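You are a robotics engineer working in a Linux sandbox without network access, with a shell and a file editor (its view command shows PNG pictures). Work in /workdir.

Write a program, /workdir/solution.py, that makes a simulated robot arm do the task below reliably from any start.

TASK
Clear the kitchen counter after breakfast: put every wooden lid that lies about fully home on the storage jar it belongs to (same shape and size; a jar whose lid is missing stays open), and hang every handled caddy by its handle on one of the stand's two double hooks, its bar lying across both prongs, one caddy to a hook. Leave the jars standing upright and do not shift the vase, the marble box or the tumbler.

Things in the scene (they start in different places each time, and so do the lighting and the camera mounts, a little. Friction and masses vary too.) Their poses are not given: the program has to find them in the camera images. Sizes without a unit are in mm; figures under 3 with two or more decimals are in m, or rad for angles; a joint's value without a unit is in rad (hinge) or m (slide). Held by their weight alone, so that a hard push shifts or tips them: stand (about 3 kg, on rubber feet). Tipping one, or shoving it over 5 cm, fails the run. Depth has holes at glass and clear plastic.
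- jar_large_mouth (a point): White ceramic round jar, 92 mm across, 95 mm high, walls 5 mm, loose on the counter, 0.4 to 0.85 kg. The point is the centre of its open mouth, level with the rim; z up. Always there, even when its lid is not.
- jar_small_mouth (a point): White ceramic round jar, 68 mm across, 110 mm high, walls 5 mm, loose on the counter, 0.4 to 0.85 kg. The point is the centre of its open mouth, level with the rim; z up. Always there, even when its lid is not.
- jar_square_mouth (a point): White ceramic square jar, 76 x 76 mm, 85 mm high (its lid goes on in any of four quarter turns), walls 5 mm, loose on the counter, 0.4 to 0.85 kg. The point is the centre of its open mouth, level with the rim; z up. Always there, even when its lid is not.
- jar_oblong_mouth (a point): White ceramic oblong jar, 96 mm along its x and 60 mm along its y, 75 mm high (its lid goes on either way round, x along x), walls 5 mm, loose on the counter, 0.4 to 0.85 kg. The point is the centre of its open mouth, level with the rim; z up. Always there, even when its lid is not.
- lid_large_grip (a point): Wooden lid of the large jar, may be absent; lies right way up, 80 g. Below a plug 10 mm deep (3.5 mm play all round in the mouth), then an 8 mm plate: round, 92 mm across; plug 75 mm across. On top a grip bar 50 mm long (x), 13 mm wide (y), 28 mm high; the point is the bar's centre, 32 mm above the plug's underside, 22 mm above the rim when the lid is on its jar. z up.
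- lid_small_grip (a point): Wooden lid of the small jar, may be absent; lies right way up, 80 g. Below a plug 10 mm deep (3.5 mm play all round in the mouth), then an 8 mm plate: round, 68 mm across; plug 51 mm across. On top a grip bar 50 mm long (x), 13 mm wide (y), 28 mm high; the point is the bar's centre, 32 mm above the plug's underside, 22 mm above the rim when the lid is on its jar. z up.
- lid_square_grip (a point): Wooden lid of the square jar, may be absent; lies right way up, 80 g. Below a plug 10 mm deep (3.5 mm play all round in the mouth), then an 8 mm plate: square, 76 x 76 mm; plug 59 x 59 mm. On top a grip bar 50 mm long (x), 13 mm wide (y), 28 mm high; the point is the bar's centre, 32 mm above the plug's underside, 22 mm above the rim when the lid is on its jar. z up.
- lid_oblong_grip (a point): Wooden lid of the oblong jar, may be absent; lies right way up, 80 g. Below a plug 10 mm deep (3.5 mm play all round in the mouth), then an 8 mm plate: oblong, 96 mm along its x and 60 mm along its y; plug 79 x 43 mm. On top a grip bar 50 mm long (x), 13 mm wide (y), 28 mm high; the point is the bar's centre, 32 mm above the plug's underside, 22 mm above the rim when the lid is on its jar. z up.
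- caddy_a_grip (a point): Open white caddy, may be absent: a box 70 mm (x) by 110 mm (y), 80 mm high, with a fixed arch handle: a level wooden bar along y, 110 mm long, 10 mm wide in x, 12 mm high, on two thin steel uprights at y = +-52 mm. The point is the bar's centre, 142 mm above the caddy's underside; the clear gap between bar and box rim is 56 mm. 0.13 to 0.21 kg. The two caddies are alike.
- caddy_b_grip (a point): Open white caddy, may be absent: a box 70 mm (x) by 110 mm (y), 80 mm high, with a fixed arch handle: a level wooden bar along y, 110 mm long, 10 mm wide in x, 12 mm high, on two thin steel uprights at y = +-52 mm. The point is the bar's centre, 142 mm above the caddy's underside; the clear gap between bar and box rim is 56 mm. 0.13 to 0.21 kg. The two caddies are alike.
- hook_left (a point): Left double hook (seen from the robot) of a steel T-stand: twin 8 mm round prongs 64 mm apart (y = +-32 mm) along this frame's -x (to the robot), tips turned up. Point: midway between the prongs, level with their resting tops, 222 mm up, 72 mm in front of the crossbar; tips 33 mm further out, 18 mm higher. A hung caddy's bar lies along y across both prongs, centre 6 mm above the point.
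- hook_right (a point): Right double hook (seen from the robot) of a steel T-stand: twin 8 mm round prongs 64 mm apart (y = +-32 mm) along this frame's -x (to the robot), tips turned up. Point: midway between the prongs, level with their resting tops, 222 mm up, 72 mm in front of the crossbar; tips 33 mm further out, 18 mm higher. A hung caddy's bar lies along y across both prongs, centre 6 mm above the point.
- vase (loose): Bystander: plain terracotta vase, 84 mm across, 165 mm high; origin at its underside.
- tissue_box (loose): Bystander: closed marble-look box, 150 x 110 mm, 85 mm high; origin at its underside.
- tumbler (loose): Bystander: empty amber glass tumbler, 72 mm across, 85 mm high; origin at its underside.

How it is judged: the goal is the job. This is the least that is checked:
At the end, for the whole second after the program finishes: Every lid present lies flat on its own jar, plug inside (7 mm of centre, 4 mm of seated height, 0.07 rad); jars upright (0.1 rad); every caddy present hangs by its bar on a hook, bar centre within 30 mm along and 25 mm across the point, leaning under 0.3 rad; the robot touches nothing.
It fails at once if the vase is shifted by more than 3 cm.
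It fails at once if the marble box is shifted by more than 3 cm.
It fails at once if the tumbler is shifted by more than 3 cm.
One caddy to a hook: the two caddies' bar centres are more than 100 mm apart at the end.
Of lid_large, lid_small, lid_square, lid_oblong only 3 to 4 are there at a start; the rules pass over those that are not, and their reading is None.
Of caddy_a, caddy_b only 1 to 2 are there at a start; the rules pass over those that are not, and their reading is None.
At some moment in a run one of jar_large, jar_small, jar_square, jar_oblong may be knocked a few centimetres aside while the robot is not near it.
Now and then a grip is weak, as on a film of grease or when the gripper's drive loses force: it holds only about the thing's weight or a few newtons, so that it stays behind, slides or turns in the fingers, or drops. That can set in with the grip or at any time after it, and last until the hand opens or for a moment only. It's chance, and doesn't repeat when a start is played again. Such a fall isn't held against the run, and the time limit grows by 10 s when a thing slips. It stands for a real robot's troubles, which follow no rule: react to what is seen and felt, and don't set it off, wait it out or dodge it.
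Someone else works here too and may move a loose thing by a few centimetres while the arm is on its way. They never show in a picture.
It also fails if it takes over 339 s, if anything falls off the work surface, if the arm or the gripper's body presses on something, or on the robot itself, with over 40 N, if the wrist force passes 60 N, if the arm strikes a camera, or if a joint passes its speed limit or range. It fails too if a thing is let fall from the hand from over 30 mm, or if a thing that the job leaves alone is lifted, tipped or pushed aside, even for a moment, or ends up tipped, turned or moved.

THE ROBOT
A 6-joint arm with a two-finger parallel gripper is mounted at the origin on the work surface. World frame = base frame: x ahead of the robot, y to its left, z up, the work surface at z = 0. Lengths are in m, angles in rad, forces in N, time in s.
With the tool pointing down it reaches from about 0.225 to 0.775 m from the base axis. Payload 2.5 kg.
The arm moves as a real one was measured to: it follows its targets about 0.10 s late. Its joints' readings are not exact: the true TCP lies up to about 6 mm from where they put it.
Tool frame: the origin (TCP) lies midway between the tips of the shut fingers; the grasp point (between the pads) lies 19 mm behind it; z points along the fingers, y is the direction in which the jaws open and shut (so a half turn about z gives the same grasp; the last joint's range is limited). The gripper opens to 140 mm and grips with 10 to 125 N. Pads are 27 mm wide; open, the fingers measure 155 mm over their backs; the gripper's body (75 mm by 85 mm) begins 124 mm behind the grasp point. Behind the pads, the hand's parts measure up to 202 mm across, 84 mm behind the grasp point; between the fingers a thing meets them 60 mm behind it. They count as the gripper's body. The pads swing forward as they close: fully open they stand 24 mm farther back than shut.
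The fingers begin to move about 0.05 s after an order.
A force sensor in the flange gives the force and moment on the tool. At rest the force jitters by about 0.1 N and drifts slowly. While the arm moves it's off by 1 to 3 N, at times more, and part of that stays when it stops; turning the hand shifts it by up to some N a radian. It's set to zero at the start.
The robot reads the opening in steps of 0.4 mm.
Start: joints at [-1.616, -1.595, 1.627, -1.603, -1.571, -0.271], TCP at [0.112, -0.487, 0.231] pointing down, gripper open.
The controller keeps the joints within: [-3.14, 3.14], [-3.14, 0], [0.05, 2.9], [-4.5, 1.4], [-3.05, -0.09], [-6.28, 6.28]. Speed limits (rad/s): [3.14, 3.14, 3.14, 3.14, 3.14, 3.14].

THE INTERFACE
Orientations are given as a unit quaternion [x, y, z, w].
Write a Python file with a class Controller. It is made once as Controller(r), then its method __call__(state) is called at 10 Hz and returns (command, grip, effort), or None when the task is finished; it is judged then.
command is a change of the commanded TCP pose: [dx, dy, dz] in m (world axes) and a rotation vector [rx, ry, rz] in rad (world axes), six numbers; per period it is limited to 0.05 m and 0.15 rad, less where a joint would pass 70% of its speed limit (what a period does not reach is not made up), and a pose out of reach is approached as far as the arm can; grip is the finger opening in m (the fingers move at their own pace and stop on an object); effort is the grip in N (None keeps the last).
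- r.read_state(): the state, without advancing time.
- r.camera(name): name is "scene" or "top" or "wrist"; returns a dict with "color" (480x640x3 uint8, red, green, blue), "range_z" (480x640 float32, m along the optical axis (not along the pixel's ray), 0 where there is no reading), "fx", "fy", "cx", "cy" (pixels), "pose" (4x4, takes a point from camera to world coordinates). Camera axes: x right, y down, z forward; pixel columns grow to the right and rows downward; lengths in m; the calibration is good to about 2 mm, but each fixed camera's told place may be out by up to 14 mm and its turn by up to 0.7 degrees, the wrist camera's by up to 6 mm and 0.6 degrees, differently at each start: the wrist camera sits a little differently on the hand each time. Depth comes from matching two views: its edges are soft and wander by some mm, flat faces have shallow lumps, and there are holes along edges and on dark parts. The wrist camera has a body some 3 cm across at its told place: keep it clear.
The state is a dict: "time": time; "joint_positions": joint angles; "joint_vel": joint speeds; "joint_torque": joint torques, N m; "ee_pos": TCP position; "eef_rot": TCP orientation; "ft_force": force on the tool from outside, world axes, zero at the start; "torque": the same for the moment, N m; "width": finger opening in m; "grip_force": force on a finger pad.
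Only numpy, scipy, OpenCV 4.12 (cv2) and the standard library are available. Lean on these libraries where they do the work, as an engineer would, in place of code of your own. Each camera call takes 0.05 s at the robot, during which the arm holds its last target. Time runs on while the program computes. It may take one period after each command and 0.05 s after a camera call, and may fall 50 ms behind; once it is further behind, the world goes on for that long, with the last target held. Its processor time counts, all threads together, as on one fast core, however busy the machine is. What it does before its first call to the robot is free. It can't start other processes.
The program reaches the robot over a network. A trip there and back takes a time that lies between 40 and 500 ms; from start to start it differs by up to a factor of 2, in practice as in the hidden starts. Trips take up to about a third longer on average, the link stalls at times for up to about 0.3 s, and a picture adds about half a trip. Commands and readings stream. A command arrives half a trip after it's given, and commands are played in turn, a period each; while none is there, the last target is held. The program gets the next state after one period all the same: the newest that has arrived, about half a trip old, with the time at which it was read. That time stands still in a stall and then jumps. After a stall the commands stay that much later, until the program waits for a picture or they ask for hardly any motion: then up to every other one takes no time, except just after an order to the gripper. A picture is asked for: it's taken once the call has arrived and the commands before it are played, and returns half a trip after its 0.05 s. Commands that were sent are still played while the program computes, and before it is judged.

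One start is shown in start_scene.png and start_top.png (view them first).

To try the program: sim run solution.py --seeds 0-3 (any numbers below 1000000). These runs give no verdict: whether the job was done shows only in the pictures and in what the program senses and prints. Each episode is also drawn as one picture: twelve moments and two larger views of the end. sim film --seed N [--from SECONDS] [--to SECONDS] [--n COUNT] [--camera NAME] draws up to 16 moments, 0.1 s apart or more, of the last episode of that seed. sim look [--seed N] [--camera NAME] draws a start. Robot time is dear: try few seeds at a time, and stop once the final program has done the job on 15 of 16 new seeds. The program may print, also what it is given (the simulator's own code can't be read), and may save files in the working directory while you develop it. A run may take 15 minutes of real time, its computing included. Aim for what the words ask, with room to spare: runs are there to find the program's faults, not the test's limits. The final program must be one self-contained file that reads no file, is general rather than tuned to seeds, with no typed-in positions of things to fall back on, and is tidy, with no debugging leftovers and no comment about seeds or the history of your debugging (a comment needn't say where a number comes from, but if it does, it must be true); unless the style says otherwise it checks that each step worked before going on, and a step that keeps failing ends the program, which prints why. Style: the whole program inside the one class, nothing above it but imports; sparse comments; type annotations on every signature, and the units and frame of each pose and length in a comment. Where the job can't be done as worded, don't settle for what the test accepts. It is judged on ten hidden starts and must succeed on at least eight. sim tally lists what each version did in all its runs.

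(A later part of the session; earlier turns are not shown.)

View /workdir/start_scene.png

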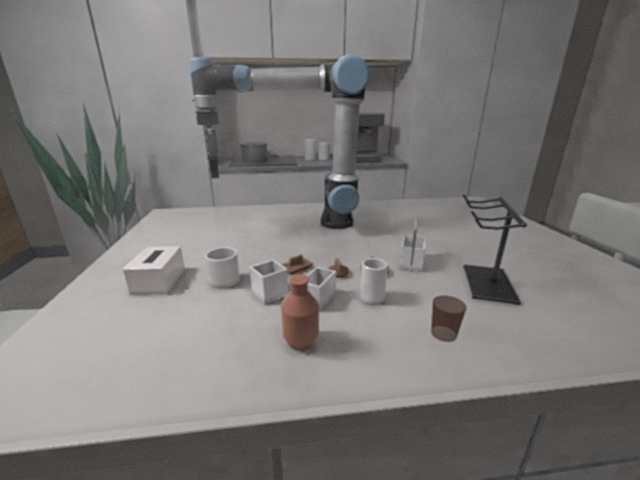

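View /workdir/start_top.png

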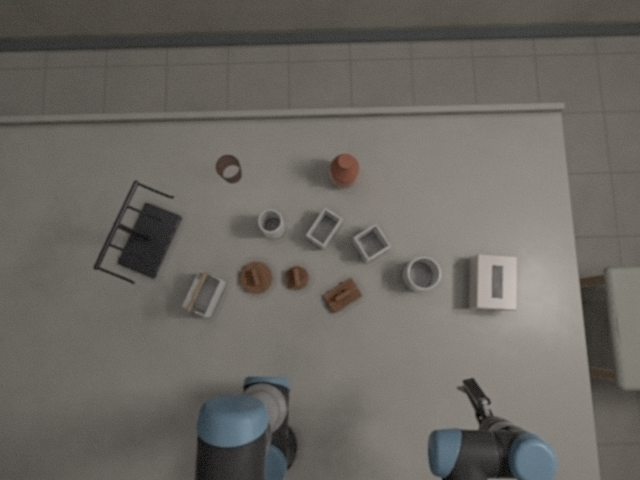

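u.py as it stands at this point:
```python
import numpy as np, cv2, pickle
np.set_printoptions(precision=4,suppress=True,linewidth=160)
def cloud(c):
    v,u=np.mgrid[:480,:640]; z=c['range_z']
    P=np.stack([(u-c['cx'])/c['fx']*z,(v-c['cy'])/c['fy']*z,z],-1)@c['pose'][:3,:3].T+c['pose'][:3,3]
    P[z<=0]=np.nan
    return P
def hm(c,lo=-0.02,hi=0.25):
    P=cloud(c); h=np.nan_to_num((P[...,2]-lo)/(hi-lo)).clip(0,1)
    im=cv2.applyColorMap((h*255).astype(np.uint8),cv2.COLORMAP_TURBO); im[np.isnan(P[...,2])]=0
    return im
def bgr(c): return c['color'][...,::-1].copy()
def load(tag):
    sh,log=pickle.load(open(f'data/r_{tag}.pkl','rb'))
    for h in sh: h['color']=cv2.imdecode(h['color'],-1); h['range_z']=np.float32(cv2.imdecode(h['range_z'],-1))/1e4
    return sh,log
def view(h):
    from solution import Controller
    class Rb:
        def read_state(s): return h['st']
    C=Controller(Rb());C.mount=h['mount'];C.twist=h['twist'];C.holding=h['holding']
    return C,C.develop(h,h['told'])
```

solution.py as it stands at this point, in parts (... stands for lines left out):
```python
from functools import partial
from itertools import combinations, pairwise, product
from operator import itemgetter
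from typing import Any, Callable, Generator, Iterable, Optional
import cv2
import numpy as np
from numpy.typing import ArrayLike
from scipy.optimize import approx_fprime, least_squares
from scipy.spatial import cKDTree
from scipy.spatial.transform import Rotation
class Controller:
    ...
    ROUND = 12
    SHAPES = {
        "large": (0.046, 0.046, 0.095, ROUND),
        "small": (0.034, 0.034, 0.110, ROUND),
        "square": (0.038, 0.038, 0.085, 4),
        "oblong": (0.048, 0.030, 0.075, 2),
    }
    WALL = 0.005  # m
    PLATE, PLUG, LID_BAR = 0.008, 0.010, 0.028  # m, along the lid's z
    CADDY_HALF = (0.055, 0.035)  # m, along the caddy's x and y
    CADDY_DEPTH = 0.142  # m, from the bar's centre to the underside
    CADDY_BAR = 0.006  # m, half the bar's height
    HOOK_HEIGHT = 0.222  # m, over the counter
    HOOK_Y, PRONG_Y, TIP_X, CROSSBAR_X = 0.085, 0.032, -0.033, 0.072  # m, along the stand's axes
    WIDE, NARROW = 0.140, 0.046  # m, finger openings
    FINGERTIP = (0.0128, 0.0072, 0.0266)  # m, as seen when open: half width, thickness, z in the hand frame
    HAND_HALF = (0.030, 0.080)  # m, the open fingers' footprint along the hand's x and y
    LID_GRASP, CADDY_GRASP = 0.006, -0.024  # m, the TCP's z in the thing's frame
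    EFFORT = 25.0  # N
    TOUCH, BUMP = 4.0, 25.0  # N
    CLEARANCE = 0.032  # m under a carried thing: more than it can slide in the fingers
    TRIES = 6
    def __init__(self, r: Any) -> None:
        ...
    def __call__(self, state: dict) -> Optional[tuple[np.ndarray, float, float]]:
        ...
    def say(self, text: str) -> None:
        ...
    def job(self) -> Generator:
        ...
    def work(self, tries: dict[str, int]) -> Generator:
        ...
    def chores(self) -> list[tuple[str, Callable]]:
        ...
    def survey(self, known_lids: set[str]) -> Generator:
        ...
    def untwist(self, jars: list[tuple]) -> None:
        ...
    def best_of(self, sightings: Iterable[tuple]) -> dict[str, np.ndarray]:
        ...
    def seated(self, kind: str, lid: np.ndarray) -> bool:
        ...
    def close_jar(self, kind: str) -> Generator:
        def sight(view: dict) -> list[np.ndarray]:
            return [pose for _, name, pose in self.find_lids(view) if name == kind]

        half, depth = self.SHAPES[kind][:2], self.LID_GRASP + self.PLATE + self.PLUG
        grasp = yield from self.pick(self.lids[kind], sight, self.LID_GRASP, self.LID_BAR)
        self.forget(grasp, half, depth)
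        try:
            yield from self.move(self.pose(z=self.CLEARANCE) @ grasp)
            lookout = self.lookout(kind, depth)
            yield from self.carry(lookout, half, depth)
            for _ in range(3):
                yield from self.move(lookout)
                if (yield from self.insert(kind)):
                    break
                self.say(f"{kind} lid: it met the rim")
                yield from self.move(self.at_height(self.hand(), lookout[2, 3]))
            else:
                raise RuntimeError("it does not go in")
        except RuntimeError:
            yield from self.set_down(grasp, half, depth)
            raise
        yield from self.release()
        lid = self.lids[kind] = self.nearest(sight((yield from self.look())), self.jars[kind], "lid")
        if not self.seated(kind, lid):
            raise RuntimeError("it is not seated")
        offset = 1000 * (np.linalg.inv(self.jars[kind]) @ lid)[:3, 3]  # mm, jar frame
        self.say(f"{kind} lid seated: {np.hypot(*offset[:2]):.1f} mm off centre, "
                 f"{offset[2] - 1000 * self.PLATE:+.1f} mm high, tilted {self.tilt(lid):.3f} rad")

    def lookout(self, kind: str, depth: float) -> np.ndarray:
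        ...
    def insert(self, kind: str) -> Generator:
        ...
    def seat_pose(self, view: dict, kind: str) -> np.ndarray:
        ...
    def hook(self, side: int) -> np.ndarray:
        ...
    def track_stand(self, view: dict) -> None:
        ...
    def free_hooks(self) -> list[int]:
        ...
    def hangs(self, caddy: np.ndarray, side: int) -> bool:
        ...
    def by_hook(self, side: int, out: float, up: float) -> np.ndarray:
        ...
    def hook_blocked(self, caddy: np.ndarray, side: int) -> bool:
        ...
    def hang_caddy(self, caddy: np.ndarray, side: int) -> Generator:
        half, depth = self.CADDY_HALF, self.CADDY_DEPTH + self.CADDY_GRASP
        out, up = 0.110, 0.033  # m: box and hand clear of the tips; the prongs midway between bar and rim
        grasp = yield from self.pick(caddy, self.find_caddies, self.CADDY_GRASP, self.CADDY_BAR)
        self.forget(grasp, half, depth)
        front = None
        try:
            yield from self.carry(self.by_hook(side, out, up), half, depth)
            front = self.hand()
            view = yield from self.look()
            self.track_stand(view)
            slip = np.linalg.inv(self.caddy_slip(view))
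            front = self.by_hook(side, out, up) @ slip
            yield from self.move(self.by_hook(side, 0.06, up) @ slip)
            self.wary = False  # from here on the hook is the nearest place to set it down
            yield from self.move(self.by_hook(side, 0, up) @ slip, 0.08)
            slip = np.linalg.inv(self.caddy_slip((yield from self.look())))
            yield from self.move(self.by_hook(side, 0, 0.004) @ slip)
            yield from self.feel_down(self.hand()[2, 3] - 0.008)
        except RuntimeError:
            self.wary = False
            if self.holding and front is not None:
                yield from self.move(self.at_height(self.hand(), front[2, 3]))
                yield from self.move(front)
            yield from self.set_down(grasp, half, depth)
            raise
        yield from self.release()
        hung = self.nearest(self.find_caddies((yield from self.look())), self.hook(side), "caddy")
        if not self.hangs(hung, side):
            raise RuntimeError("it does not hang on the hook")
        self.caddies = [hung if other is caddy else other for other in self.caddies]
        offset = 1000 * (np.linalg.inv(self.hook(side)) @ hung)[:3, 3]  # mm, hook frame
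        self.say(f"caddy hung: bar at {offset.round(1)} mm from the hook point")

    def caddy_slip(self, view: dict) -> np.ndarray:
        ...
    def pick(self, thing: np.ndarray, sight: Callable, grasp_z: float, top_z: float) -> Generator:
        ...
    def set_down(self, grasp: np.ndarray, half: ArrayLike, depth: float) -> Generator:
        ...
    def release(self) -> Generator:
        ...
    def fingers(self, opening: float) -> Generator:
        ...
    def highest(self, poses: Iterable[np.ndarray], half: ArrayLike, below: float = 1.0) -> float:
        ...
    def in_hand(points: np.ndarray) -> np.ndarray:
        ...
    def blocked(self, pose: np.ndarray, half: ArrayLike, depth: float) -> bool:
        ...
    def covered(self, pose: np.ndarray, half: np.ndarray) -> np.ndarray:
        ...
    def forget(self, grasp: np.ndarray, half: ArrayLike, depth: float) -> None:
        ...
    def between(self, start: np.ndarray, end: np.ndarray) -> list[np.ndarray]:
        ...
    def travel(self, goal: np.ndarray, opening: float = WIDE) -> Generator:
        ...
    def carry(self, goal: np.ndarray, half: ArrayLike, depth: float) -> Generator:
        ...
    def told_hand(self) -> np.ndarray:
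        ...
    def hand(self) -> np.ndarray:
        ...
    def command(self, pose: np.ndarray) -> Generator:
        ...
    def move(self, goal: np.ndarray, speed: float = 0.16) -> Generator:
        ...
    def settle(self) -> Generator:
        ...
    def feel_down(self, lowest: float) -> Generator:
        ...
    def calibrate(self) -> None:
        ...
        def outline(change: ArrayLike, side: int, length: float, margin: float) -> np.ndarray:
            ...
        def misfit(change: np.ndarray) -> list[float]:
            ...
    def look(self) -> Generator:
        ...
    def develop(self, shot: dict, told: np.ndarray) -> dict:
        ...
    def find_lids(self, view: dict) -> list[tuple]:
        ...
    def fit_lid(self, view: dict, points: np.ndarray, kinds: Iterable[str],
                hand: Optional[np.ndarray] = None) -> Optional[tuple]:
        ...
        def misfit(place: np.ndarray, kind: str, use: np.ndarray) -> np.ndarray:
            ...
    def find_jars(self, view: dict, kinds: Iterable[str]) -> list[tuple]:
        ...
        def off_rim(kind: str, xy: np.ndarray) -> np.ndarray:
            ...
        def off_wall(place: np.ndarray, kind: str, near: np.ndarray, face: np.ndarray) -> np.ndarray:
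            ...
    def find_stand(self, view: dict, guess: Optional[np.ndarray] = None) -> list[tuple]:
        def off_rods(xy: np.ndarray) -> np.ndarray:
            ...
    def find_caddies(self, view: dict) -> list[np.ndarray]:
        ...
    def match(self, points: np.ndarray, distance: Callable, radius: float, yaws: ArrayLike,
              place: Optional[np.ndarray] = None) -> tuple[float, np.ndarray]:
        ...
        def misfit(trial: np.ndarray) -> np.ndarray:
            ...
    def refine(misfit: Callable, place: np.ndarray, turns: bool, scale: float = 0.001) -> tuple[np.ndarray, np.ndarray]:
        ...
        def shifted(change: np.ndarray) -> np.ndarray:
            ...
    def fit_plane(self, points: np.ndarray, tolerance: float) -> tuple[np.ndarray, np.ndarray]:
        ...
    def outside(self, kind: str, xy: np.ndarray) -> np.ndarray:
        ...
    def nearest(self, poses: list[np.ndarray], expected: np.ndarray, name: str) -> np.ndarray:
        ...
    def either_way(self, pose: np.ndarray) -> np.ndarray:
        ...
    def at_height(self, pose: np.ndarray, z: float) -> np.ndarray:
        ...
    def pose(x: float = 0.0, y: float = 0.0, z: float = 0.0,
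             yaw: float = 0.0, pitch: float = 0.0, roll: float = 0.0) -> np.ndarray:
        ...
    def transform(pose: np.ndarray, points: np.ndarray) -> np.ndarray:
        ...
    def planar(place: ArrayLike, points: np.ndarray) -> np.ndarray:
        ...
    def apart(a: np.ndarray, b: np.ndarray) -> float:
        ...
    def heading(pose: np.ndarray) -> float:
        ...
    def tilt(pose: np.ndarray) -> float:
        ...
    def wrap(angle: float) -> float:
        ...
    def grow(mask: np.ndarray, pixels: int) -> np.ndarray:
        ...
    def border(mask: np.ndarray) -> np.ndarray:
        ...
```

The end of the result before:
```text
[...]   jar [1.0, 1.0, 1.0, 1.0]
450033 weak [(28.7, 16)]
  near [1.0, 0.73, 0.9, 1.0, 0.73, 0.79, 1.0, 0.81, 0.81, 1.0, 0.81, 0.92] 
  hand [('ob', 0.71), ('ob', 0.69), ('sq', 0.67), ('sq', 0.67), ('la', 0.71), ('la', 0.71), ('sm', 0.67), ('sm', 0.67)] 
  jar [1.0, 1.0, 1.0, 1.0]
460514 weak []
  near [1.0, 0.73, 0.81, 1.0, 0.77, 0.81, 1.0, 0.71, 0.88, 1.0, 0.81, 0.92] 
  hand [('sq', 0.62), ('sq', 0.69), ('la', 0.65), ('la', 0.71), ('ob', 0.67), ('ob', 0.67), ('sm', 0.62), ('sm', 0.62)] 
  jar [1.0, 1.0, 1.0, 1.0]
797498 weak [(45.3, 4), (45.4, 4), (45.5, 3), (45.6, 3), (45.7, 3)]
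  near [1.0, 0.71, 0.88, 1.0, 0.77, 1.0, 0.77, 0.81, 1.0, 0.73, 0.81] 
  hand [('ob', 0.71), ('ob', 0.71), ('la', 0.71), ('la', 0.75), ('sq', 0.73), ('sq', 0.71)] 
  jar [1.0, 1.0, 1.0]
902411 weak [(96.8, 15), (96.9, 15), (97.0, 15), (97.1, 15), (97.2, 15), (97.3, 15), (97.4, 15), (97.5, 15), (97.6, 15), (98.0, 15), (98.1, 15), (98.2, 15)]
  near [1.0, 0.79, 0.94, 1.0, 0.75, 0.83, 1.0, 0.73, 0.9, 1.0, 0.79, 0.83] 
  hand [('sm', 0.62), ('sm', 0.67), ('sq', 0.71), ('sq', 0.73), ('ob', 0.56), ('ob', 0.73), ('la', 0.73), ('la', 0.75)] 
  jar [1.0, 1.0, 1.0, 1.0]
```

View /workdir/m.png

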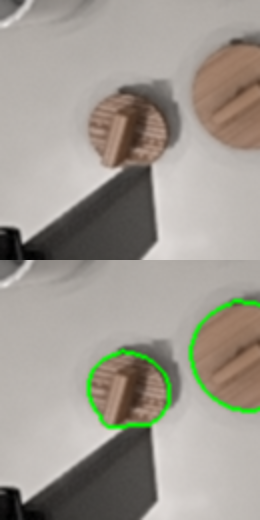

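```bash
cd /workdir; python3 - <<'E'
s=open('solution.py').read()
a="""            yield from self.carry(self.by_hook(side, out, up), half, depth)
"""
s=s.replace(a,"            yield from self.move(self.pose(z=self.CLEARANCE) @ grasp)\n"+a)
open('solution.py','w').write(s)
E
cat > inj_tail.py <<'E'

Dbg=Controller
class Controller(Dbg):
    ni=0; nc=0; off=0; fake=False
    def __call__(s,st):
        if not s.holding: s.fake=False
        if s.fake: st=dict(st,grip_force=3.0)
        return super().__call__(st)
    def seat_pose(s,v,k): return s.pose(s.off,s.off*.4)@super().seat_pose(v,k)
    def insert(s,k):
        s.ni+=1; s.off={1:0.008,2:0.014}.get(s.ni,0)
        if s.ni==4: s.fake=True
        if s.ni==5:
            o=[p for n,p in s.lids.items() if n!=k and p[2,3]<.03][0]
            g=s.pose(o[0,3]-.055,o[1,3],0.2,s.yaw)
            yield from s.move(s.at_height(s.hand(),.2)); yield from s.move(g); yield from s.move(s.at_height(g,.073)); yield from s.settle(); yield from s.feel_down(.045)
            s.holding=False; raise RuntimeError('TEST left leaning')
        ok=yield from super().insert(k)
        return ok or s.ni==2
    def caddy_slip(s,v):
        s.nc+=1
        if s.nc==1: s.fake=True
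        return super().caddy_slip(v)
    def carry(s,g,h,d):
        yield from super().carry(g,h,d)
        if s.nc==1 and not s.fake:
            s.nc+=1
            g=s.stand@s.pose(.05)@np.linalg.inv(s.stand)@g
            yield from s.move(g); yield from s.move(s.at_height(g,d+.004)); s.holding=False; raise RuntimeError('TEST under prongs')
E
cat > inj.sh <<'E'
(sed 's/^class Controller/class Base/' solution.py; cat dbg_tail.py inj_tail.py) > inj.py; sim run inj.py --seeds $1
E
rm data/r_*; sh inj.sh 10-11
```

```text
seed 10: ran (317.69 s, 7.11 s of it while the program computed)
  peaks (forces smoothed over 0.04 s; joint_speed as a share of its limit): {'wrist_N': 11.94, 'joint_speed': 0.53}; upsets: ['jar_small knocked at 16.8 s']
  printed:
    TAG 081716
      11.1 s  seen: lids ['large', 'oblong', 'square'], caddies 1
          carried at 0.057 8 blocked 0
          slip [-3.1  0.  -0.3] shot 8
          carried at 0.057 8 blocked 0
          felt 0.3 [0.4 0.3 1.9] 6.1 twist -0.0153
      28.7 s  caddy: the grip has gone weak
      42.2 s  seen: lids ['large', 'oblong', 'square'], caddies 1
          carried at 0.057 8 blocked 0
      51.8 s  caddy: TEST under prongs
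      65.8 s  seen: lids ['large', 'oblong', 'square'], caddies 1
          felt 0.2 [0.4 0.4 1.8] 3.5 twist -0.015
      75.1 s  caddy: the grip has gone weak
      89.3 s  seen: lids ['large', 'oblong', 'square'], caddies 1
          carried at 0.052 5 blocked 0
          slip [-3.4  0.  -0.3] shot 33
          slip [-3.5  0.  -0.4] shot 34
          felt 4.2 [1.2 0.8 4.2] 1.1 twist -0.0151
     102.1 s  caddy hung: bar at [ 0.1 -2.8  6.7] mm from the hook point
          under lookout 0.0
          carried at 0.032 12 blocked 0
          held oblong [-0.7  0.  -5.9] 0.0 shot 38
          held oblong [-0.7  0.  -6. ] 0.0 shot 39
          felt 11.9 [3.4 0.3 9.1] 0.9 twist -0.0151
     114.1 s  oblong lid: it met the rim
          held oblong [-0.7  0.  -5.9] 0.0 shot 40
          held oblong [-0.7  0.  -6. ] 0.0 shot 41
          felt 12.1 [1.4 0.4 4.8] 0.9 twist -0.0151
     120.5 s  oblong lid: it is not seated
     134.4 s  seen: lids ['large', 'oblong', 'square'], caddies 1
          under lookout 0.015
          carried at 0.107 9 blocked 0
          held oblong [ -0.9  -0.2 -12.4] 0.0 shot 51
          held oblong [ -0.3  -0.2 -12.5] 0.0 shot 52
          felt 2.1 [2.  0.4 8.5] 2.7 twist -0.0148
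     148.2 s  oblong lid seated: 0.6 mm off centre, +0.1 mm high, tilted 0.002 rad
          under lookout 0.085
          carried at 0.117 7 blocked 0
          carried at 0.117 7 blocked 0
          felt 0.2 [0.5 0.7 0.5] 6.3 twist -0.0148
     163.8 s  large lid: the grip has gone weak
     175.4 s  seen: lids ['large', 'oblong', 'square'], caddies 1
          under lookout 0.08
          carried at 0.112 7 blocked 0
          felt 14.7 [1.6 1.  7.2] 2.8 twist -0.0144
     189.7 s  large lid: TEST left leaning
     201.3 s  seen: lids ['large', 'oblong', 'square'], caddies 1
     204.5 s  square lid: there is no room for the hand where it lies
     215.7 s  seen: lids ['large', 'oblong', 'square'], caddies 1
     219.0 s  square lid: there is no room for the hand where it lies
     230.2 s  seen: lids ['large', 'oblong', 'square'], caddies 1
     233.5 s  square lid: there is no room for the hand where it lies
     244.7 s  seen: lids ['large', 'oblong', 'square'], caddies 1
     247.9 s  square lid: there is no room for the hand where it lies
     259.1 s  seen: lids ['large', 'oblong', 'square'], caddies 1
     262.4 s  square lid: there is no room for the hand where it lies
     273.7 s  seen: lids ['large', 'oblong', 'square'], caddies 1
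     277.0 s  square lid: there is no room for the hand where it lies
     288.1 s  seen: lids ['large', 'oblong', 'square'], caddies 1
          under lookout 0.085
          carried at 0.117 10 blocked 0
          held large [-0.8  0.1 -5.8] 0.0 shot 114
          held large [-0.8  0.1 -5.9] 0.0 shot 115
          felt 2.3 [1.3 0.4 4.7] 2.6 twist -0.0157
     303.6 s  large lid seated: 1.0 mm off centre, +0.2 mm high, tilted 0.002 rad
     314.3 s  seen: lids ['large', 'oblong', 'square'], caddies 1
     314.3 s  stopped: the square lid failed 6 times
seed 11: ran (250.48 s, 4.72 s of it while the program computed)
  peaks (forces smoothed over 0.04 s; joint_speed as a share of its limit): {'wrist_N': 12.5, 'joint_speed': 0.56}; upsets: ['jar_square knocked at 24.0 s']
  printed:
    TAG 500532
      11.2 s  seen: lids ['large', 'small', 'square'], caddies 1
          carried at 0.117 6 blocked 0
          slip [-3.1  0.  -0.2] shot 8
          carried at 0.117 6 blocked 0
          felt 0.4 [1.4 0.5 6. ] 6.2 twist -0.0193
      27.8 s  caddy: the grip has gone weak
      41.3 s  seen: lids ['large', 'small', 'square'], caddies 1
          felt 0.1 [0.6 0.6 2.7] 3.6 twist -0.0193
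      50.9 s  caddy: the grip has gone weak
      64.3 s  seen: lids ['large', 'small', 'square'], caddies 1
          carried at 0.102 6 blocked 0
      73.0 s  caddy: TEST under prongs
      87.2 s  seen: lids ['large', 'small', 'square'], caddies 1
          carried at 0.052 5 blocked 0
          slip [-2.3  0.  -0.1] shot 33
          slip [-2.6  0.  -0.1] shot 34
          felt 5.0 [0.4 0.3 4.3] 1.0 twist -0.0191
     100.2 s  caddy hung: bar at [ 0.5 -2.3  7.3] mm from the hook point
          under lookout 0.085
          carried at 0.117 13 blocked 0
          held small [-0.9 -0.3 -5.7] 0.0 shot 38
          held small [-0.7 -0.  -5.7] 0.0 shot 39
          felt 12.2 [0.7 0.7 4. ] 0.8 twist -0.0191
     113.3 s  small lid: it met the rim
          held small [-0.9 -0.3 -5.7] 0.0 shot 40
          held small [-0.7 -0.1 -5.8] 0.0 shot 41
          felt 12.3 [1.1 1.8 4.8] 0.8 twist -0.0191
     119.2 s  small lid: it is not seated
     130.3 s  seen: lids ['large', 'small', 'square'], caddies 1
          under lookout 0.015
          carried at 0.152 8 blocked 0
          held small [-0.6  0.  -5.9] 0.0 shot 51
          held small [-0.3 -0.1 -5.9] 0.0 shot 52
          felt 2.5 [0.7 0.6 5.1] 2.9 twist -0.0188
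     145.8 s  small lid seated: 0.9 mm off centre, +0.5 mm high, tilted 0.007 rad
          under lookout 0.0
          carried at 0.032 10 blocked 0
          felt 0.1 [0.7 1.  0.6] 8.5 twist -0.0188
     163.5 s  square lid: the grip has gone weak
     175.6 s  seen: lids ['large', 'small', 'square'], caddies 1
          under lookout 0.0
          carried at 0.047 5 blocked 0
          felt -0.0 [0.6 0.4 0.5] 5.7 twist -0.0194
     192.3 s  square lid: TEST left leaning
     203.9 s  seen: lids ['large', 'small', 'square'], caddies 1
          under lookout 0.0
          carried at 0.082 13 blocked 0
          held square [-0.9 -0.  -5.8] 0.0 shot 72
          held square [-0.6 -0.  -5.9] 0.0 shot 73
          felt 2.3 [1.4 1.  7.3] 2.7 twist -0.019
     221.0 s  square lid seated: 1.4 mm off centre, +0.2 mm high, tilted 0.003 rad
          under lookout 0.095
          carried at 0.127 14 blocked 0
          held large [-0.5 -0.4 -5.7] 0.0 shot 77
          held large [-0.4 -0.2 -5.7] 0.0 shot 78
          felt 2.5 [1.9 0.9 5.5] 3.1 twist -0.019
     236.7 s  large lid seated: 1.0 mm off centre, +0.4 mm high, tilted 0.002 rad
     247.7 s  seen: lids ['large', 'small', 'square'], caddies 1
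     247.7 s  finished: every lid is seen seated and every caddy is seen hanging
seed 10 drawn, picture: /workdir/pics/film_26_10.png
seed 11 drawn, picture: /workdir/pics/film_26_11.png
2 run
```

```bash
cd /workdir; cat > a6.py <<'E'
from u import *
ims=[]
for tag,ks in (('081716',[8,29,31,42,50,77]),('500532',[8,38,50,70,77,72])):
    sh,log=load(tag)
    for k in ks:
        im=bgr(sh[k]);cv2.putText(im,f"{k} {sh[k]['st']['time']:.0f} {sh[k]['told'][:3,3].round(3)}",(5,20),0,.6,(0,0,255),2);ims.append(im)
cv2.imwrite('m.png',np.vstack([np.hstack(ims[i:i+3]) for i in (0,3,6,9)]))
E
python3 a6.py
```

View /workdir/m.png

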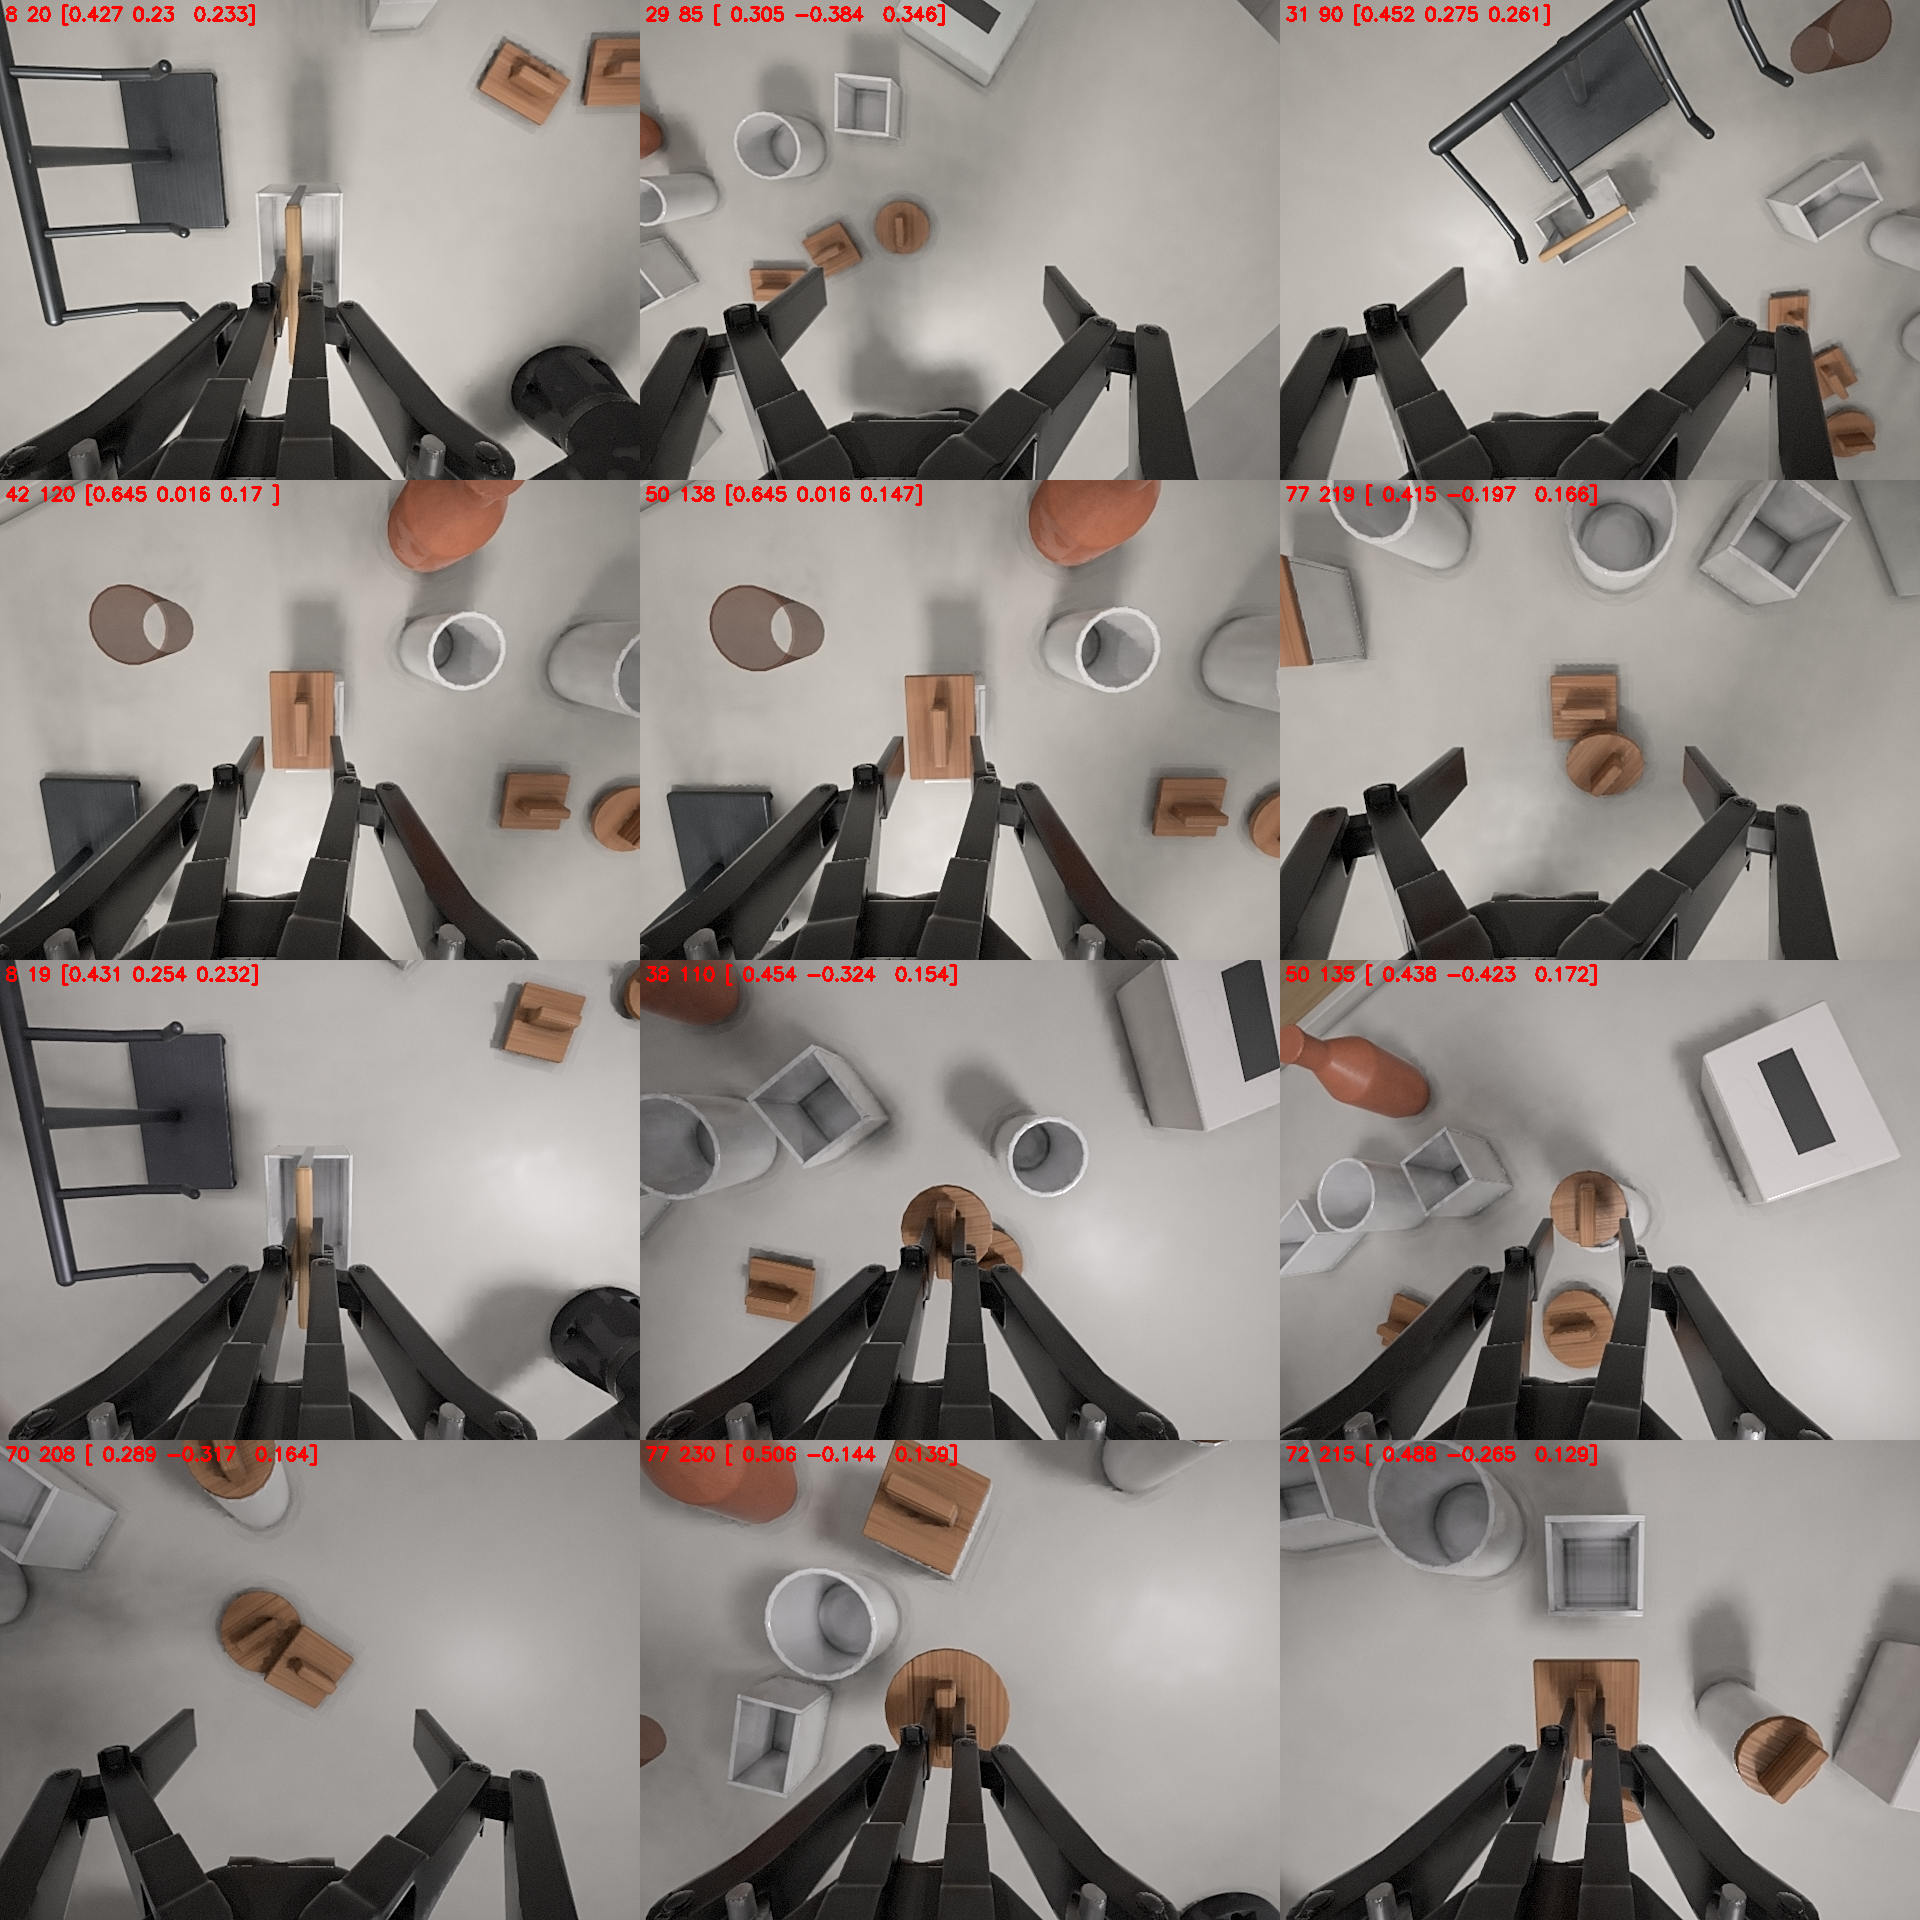

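```bash
cd /workdir; cat > a7.py <<'E'
from u import *
ims=[]
for tag,ks in (('081716',range(0,8)),('500532',range(0,8))):
    sh,log=load(tag);P=[]
    for k in ks:
        C,v=view(sh[k]);p=v['xyz'][v['firm']];P.append(p[(p[:,2]>.012)&(p[:,2]<.27)])
    P=np.vstack(P);P=P[P[:,2].argsort()]
    H=np.zeros((180,320),np.uint8);i=np.round((.9-P[:,0])/.005).astype(int);j=np.round((.8-P[:,1])/.005).astype(int);k=(i>=0)&(i<180)&(j>=0)&(j<320)
    H[i[k],j[k]]=P[k,2]/.27*255;im=cv2.applyColorMap(H,cv2.COLORMAP_TURBO);im[H==0]=0
    ims.append(cv2.resize(im,None,fx=5,fy=5,interpolation=0))
cv2.imwrite('m.png',np.vstack(ims))
E
python3 a7.py
```

View /workdir/m.png

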